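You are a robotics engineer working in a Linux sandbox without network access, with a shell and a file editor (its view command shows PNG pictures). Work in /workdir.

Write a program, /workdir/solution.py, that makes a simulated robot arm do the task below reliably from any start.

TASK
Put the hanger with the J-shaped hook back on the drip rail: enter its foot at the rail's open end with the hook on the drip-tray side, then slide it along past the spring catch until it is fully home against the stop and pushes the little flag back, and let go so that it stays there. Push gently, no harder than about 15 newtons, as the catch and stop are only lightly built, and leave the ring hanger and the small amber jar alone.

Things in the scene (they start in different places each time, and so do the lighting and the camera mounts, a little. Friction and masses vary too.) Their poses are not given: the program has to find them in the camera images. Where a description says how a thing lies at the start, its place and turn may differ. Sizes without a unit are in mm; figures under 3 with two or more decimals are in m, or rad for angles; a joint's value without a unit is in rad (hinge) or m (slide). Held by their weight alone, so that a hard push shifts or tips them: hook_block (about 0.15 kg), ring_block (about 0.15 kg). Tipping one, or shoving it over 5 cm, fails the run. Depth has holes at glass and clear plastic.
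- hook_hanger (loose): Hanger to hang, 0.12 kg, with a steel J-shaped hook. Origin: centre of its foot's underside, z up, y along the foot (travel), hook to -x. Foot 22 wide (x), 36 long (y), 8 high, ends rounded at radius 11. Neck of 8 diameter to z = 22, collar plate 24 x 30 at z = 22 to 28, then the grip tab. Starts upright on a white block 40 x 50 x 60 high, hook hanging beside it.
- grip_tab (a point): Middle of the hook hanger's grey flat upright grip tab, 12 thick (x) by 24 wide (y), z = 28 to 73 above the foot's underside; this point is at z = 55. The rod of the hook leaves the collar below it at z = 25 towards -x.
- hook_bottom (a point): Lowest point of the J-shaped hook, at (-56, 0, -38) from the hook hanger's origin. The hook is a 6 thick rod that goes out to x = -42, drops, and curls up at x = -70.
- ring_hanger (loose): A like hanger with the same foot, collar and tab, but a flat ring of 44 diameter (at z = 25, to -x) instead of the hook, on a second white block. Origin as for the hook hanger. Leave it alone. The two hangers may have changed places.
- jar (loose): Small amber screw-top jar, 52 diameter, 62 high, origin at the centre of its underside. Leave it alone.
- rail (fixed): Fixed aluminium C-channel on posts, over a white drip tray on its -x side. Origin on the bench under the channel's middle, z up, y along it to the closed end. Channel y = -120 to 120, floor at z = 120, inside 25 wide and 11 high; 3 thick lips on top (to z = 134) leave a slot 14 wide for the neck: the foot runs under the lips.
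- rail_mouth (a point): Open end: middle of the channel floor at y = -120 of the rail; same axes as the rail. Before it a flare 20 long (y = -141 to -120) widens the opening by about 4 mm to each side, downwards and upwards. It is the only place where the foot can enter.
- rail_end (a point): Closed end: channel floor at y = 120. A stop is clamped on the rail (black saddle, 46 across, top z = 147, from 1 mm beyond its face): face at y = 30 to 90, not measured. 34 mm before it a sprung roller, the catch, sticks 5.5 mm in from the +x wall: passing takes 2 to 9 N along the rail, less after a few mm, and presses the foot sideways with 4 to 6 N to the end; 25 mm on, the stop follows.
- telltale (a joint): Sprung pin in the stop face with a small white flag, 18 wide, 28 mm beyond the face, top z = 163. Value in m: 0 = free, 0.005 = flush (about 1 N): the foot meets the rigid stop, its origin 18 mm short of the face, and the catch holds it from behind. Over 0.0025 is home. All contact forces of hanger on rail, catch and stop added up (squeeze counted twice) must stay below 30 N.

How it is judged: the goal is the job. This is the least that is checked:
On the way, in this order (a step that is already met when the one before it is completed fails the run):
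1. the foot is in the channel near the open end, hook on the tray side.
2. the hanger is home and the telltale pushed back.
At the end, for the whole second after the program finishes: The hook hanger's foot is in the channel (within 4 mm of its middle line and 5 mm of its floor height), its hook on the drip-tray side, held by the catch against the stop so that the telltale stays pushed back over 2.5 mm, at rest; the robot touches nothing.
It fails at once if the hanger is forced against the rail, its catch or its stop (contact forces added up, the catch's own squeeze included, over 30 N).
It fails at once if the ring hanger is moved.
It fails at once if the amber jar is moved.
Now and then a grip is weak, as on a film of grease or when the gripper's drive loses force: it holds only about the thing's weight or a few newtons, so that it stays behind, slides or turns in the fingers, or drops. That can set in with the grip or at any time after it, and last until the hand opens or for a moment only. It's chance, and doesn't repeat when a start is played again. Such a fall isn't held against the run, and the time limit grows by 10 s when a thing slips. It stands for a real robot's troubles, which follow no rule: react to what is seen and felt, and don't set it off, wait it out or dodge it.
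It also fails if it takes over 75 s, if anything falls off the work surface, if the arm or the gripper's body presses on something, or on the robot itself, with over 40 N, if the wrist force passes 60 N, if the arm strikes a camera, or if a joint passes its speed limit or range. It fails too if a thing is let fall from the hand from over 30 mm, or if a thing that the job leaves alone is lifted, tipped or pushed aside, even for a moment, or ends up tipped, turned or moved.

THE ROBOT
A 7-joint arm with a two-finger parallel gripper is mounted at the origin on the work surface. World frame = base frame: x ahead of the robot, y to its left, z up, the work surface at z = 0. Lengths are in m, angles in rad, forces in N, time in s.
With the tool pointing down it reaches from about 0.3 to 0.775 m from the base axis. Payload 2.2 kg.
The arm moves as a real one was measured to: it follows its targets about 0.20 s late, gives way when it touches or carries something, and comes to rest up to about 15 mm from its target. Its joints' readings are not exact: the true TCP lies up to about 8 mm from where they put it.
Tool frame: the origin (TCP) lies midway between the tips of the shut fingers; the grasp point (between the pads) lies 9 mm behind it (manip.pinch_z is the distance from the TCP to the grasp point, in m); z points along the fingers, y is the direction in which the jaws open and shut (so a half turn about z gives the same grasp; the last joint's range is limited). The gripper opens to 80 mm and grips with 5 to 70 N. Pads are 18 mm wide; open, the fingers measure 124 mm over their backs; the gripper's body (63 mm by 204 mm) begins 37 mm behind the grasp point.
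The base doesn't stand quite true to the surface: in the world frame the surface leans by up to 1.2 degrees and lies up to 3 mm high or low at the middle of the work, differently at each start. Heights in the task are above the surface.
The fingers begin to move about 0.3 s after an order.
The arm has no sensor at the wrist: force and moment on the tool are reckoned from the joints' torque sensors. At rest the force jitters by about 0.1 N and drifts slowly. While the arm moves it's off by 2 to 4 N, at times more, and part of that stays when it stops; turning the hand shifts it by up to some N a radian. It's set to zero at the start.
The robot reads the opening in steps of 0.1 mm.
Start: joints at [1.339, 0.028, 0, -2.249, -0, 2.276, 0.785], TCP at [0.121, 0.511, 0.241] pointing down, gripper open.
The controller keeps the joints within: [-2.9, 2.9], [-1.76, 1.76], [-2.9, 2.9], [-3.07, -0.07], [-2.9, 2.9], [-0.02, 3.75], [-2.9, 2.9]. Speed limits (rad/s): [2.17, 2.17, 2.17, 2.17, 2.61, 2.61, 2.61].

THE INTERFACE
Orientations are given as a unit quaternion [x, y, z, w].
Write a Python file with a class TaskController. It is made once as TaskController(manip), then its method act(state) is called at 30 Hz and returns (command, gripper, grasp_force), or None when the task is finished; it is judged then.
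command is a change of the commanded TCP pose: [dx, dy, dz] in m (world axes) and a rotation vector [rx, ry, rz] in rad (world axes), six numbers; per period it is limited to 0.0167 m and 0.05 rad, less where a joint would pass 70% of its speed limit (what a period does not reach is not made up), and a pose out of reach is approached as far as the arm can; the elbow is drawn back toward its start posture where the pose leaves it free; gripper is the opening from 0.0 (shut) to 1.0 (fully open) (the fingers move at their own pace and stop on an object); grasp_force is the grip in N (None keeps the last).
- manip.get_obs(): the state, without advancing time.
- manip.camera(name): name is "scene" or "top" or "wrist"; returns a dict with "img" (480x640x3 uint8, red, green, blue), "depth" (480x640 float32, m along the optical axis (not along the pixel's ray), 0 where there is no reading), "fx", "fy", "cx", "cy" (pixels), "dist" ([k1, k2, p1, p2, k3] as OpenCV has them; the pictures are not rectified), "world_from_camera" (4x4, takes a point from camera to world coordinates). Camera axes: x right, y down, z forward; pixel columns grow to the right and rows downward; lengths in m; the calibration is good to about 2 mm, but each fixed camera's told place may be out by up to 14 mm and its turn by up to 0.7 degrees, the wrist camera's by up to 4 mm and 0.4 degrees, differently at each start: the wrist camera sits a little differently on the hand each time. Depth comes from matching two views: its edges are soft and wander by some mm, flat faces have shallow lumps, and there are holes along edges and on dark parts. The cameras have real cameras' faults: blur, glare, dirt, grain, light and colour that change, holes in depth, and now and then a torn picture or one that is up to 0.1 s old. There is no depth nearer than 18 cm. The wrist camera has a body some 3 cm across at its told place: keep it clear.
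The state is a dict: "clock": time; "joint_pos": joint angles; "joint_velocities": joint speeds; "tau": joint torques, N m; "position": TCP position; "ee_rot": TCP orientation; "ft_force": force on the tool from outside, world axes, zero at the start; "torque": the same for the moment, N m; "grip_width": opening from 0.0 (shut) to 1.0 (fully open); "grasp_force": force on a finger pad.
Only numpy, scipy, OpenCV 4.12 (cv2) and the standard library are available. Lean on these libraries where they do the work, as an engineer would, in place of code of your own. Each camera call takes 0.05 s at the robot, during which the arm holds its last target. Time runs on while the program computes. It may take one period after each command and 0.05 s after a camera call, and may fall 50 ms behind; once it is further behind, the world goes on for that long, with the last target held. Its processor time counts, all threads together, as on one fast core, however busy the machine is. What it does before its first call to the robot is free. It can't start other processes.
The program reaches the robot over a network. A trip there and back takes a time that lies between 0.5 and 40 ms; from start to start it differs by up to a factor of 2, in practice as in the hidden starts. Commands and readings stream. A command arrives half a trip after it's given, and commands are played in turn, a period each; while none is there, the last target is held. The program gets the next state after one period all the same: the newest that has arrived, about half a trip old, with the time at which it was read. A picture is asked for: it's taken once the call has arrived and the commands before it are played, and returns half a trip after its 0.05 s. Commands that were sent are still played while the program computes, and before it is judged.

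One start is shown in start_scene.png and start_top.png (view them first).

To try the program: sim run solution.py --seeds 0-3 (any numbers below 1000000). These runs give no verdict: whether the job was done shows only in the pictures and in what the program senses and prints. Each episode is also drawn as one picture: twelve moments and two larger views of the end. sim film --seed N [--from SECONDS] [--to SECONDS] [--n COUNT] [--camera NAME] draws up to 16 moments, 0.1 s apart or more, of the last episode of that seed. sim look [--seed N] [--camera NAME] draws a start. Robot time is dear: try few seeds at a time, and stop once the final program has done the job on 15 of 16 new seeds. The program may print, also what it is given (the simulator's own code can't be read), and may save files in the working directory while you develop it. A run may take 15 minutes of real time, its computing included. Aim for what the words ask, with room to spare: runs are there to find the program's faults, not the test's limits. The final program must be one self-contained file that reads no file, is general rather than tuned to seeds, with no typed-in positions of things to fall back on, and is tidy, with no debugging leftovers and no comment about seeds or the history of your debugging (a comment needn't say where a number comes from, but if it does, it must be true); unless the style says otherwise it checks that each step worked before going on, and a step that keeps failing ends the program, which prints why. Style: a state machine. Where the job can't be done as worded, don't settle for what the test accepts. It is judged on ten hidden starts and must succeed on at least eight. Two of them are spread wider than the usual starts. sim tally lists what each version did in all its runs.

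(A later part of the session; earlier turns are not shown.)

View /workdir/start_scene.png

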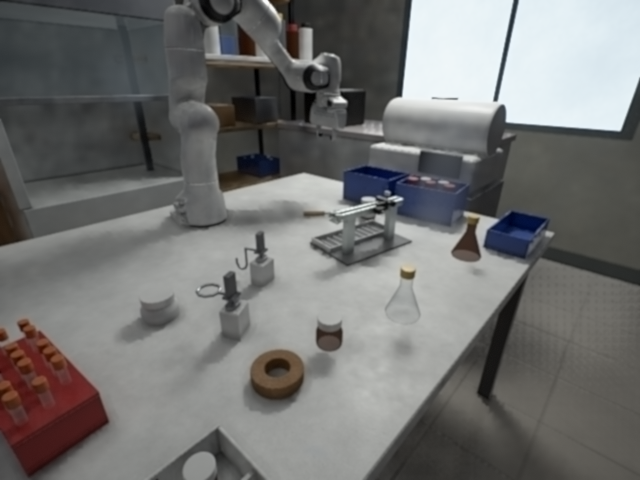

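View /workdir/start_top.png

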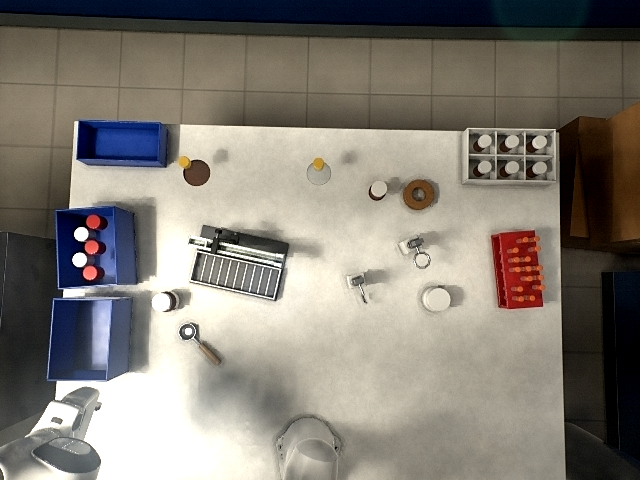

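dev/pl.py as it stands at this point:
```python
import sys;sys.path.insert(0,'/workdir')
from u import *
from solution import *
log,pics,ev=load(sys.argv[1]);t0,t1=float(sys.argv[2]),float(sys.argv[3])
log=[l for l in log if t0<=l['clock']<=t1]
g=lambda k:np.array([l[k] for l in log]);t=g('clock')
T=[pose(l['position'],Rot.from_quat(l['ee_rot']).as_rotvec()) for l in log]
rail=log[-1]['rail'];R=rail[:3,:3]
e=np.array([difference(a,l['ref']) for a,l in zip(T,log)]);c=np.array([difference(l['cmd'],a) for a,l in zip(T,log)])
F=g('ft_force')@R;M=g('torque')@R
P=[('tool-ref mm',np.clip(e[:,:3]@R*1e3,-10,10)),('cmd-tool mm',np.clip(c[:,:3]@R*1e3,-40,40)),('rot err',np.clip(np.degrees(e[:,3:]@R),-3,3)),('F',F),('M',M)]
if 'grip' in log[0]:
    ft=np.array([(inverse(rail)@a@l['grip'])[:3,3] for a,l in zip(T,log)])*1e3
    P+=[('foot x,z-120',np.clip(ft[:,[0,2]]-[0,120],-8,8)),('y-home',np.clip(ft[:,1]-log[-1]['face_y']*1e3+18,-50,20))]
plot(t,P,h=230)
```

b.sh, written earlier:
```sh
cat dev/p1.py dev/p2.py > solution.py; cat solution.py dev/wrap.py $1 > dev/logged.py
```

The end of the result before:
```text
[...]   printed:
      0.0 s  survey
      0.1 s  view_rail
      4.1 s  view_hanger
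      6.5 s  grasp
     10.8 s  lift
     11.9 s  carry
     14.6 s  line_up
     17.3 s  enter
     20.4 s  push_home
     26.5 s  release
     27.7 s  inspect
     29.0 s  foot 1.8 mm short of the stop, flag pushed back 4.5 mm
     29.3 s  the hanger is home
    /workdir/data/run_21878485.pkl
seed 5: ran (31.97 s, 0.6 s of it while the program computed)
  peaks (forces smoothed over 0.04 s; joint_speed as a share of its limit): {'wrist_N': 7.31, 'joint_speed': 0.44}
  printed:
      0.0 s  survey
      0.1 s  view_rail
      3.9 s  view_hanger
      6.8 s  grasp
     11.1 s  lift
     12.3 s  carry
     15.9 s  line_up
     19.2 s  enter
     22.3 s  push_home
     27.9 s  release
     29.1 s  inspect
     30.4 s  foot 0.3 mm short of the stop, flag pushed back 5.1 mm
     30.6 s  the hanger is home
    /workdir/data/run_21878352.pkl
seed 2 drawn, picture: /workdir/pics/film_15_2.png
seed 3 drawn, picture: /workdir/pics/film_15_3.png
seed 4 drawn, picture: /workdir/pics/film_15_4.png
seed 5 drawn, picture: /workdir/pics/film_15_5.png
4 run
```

```bash
cd /workdir; python3 dev/pl.py data/run_21878352.pkl 6.5 20; cp m.png m2.png;  python3 dev/pl.py data/run_21878485.pkl 15 28
```

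View /workdir/m2.png

View /workdir/m.png

View /workdir/pics/film_15_4.png

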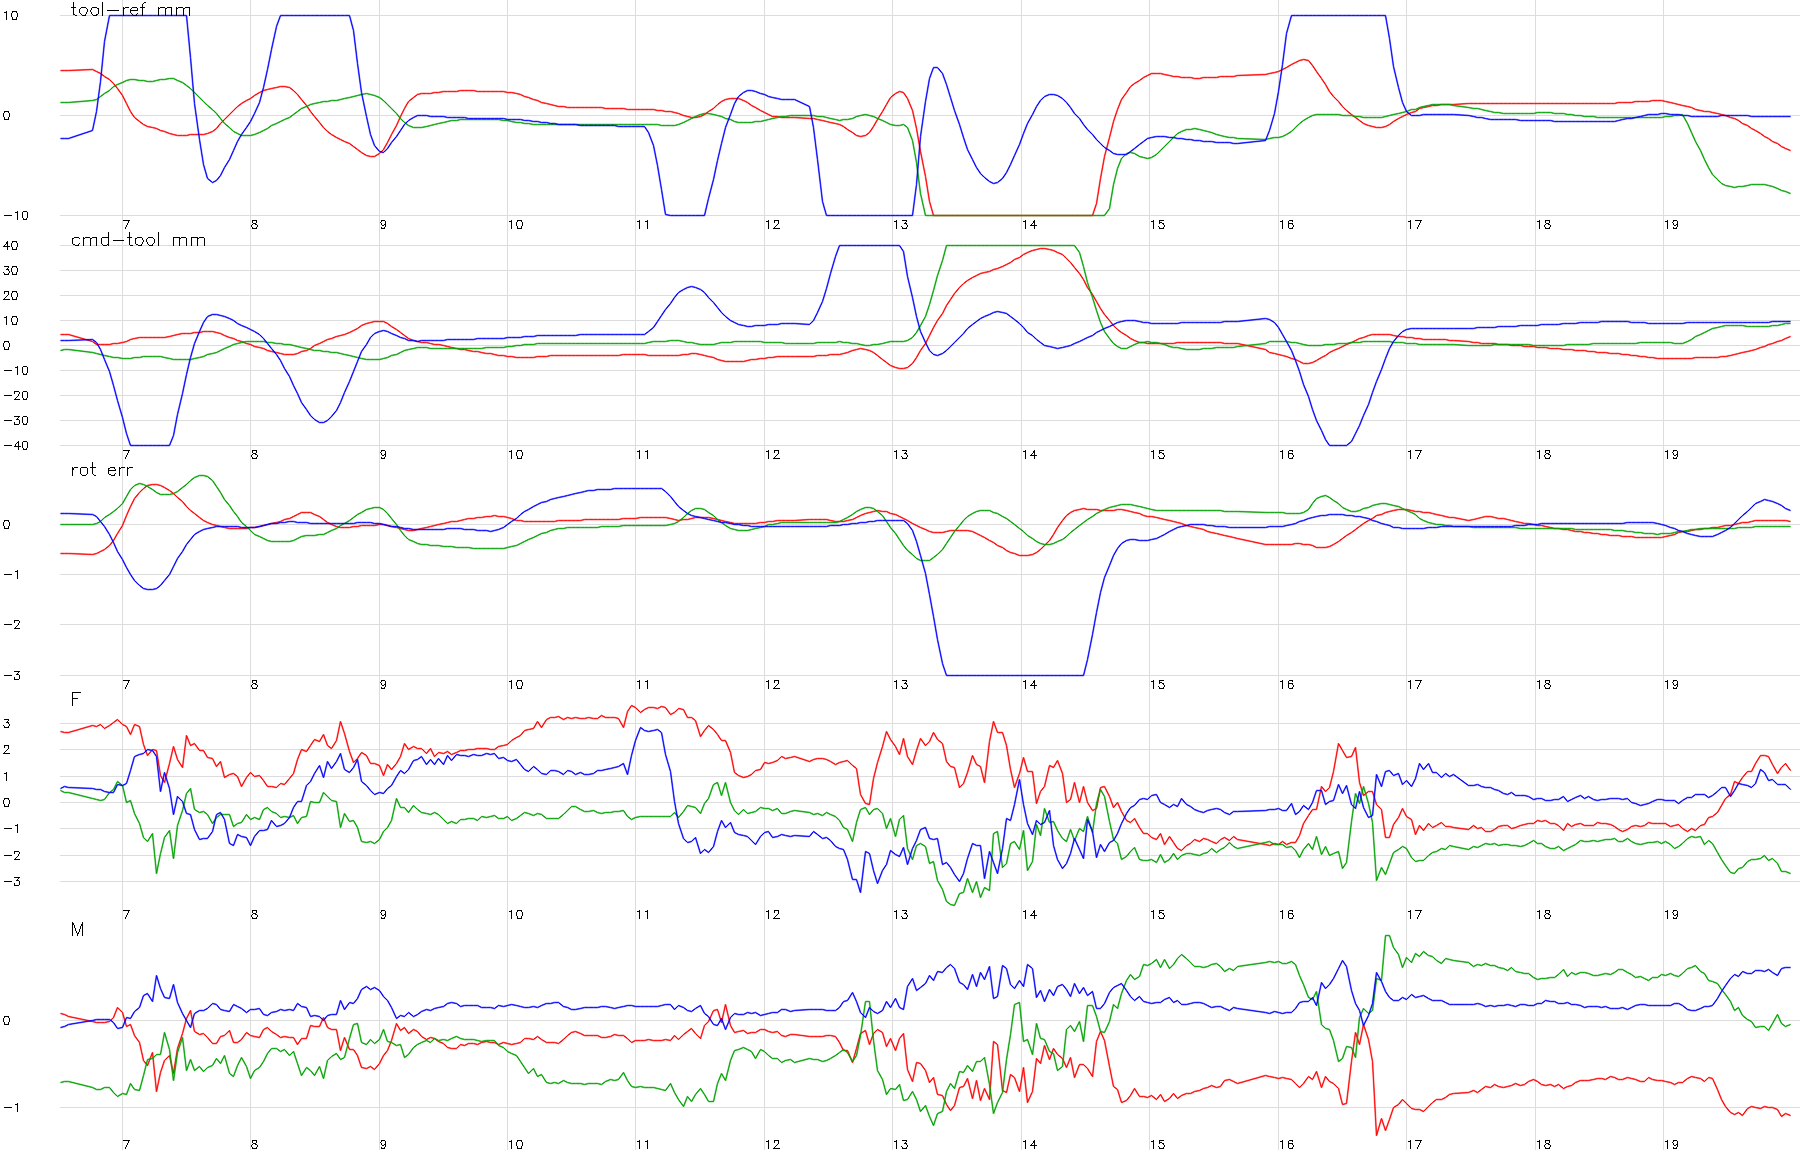

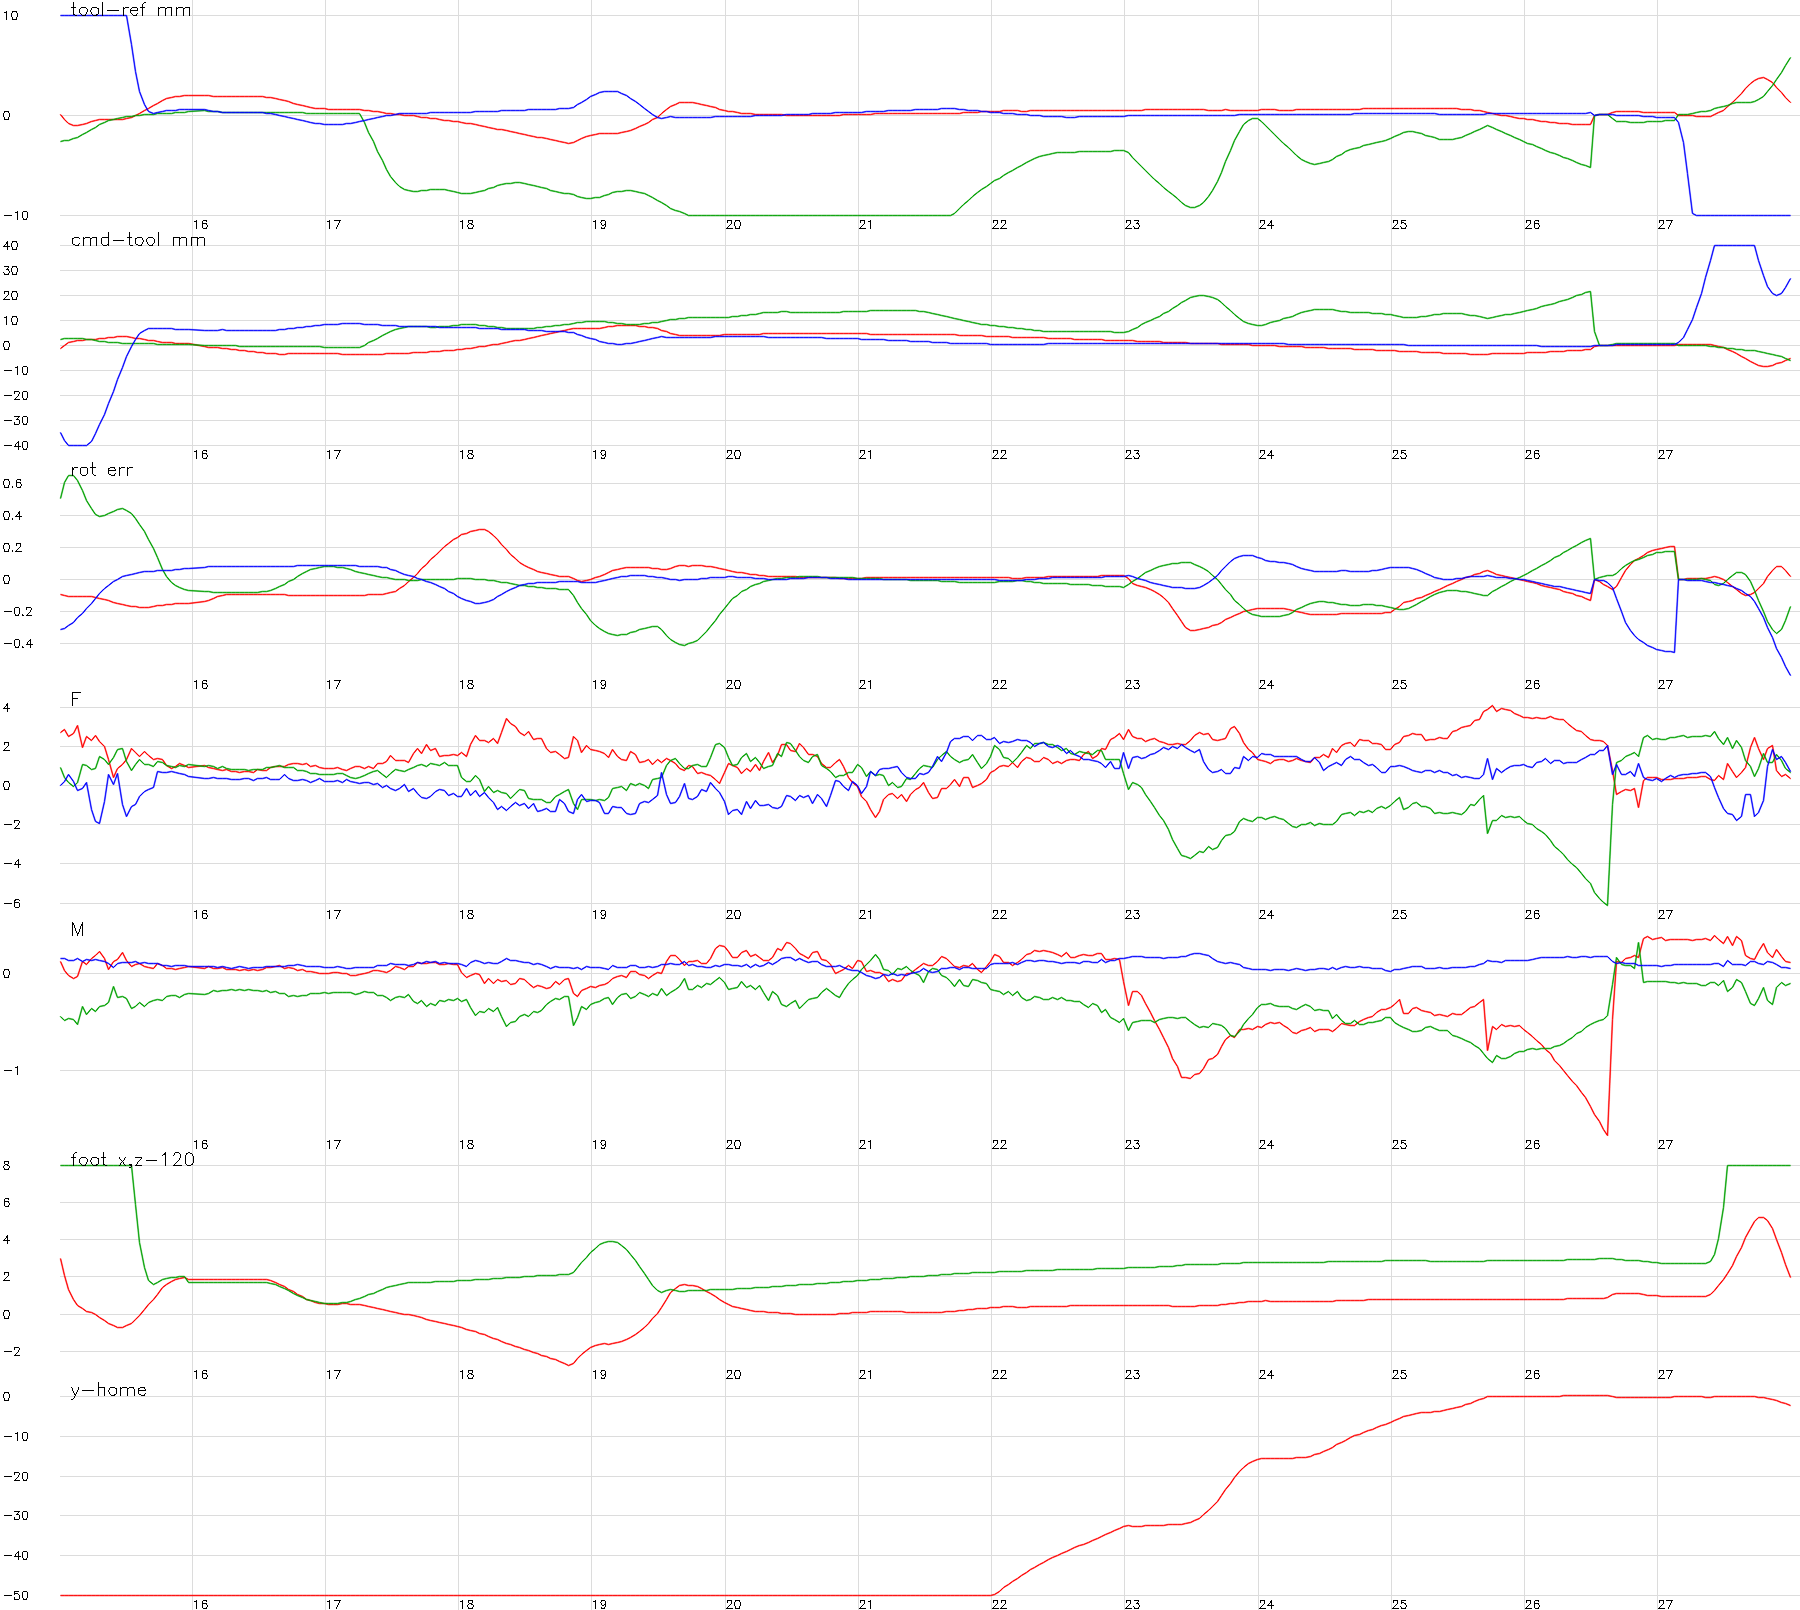

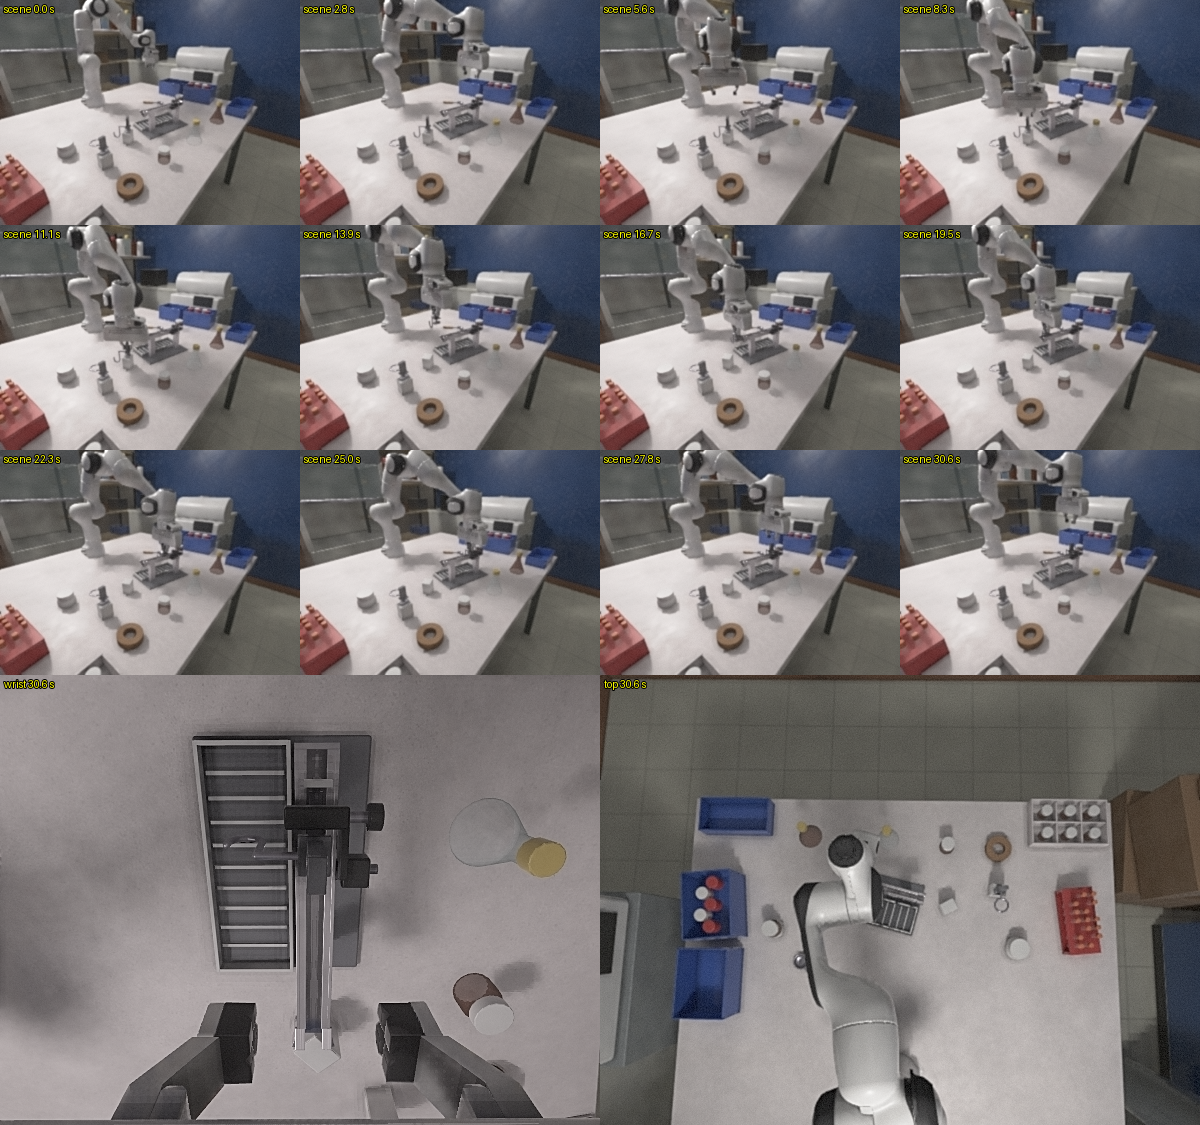

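```bash
cd /workdir; cat > dev/drop.py <<'E'

_Logged=TaskController
class TaskController(_Logged):
    t0=None
    def act(s,st):
        r=super().act(st)
        if s.t0 is None and s.name=='carry':
            s.t0=st['clock']+(s.face_y*1e6%1)*5; print('inject at',s.t0)
        if r is not None and s.t0 and s.t0<st['clock']<s.t0+.4 and s.arm.holding: r=(r[0],.25,r[2])
        return r
E
sh dev/b.sh dev/drop.py; sim run dev/logged.py --seeds 6-9
```

```text
seed 6: ran (21.59 s, 0.81 s of it while the program computed)
  peaks (forces smoothed over 0.04 s; joint_speed as a share of its limit): {'wrist_N': 2.86, 'joint_speed': 0.43}
  printed:
      0.0 s  survey
      0.1 s  view_rail
      3.7 s  view_hanger
      7.2 s  grasp
     11.4 s  lift
     12.4 s  carry
    inject at 14.831231451504445
     15.9 s  the hanger has left the fingers
     15.9 s  release
     17.4 s  search
     20.3 s  giving up: lost
    /workdir/data/run_21887200.pkl
seed 7: ran (19.42 s, 0.45 s of it while the program computed)
  peaks (forces smoothed over 0.04 s; joint_speed as a share of its limit): {'wrist_N': 4.28, 'joint_speed': 0.49}
  printed:
      0.0 s  survey
      0.1 s  view_rail
      3.5 s  view_hanger
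      6.4 s  grasp
     10.9 s  lift
     12.2 s  carry
    inject at 13.1299078958879
     14.1 s  the hanger has left the fingers
     14.1 s  release
     15.3 s  search
     18.0 s  giving up: lost
    /workdir/data/run_21886331.pkl
seed 8: ran (21.8 s, 0.57 s of it while the program computed)
  peaks (forces smoothed over 0.04 s; joint_speed as a share of its limit): {'wrist_N': 2.95, 'joint_speed': 0.44}
  printed:
      0.0 s  survey
      0.1 s  view_rail
      3.6 s  view_hanger
      6.6 s  grasp
     10.8 s  lift
     11.8 s  carry
    inject at 15.560285144481295
     15.8 s  line_up
     16.5 s  the hanger has left the fingers
     16.5 s  release
     17.7 s  search
     20.5 s  giving up: lost
    /workdir/data/run_21887170.pkl
seed 9: ran (20.57 s, 0.54 s of it while the program computed)
  peaks (forces smoothed over 0.04 s; joint_speed as a share of its limit): {'wrist_N': 3.15, 'joint_speed': 0.45}
  printed:
      0.0 s  survey
      0.1 s  view_rail
      3.9 s  view_hanger
      6.8 s  grasp
     11.0 s  lift
     12.1 s  carry
    inject at 14.39728191479966
     14.8 s  line_up
     15.3 s  the hanger has left the fingers
     15.3 s  release
     16.5 s  search
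     19.2 s  giving up: lost
    /workdir/data/run_21886857.pkl
seed 6 drawn, picture: /workdir/pics/film_19_6.png
seed 7 drawn, picture: /workdir/pics/film_19_7.png
seed 8 drawn, picture: /workdir/pics/film_19_8.png
seed 9 drawn, picture: /workdir/pics/film_19_9.png
4 run
```

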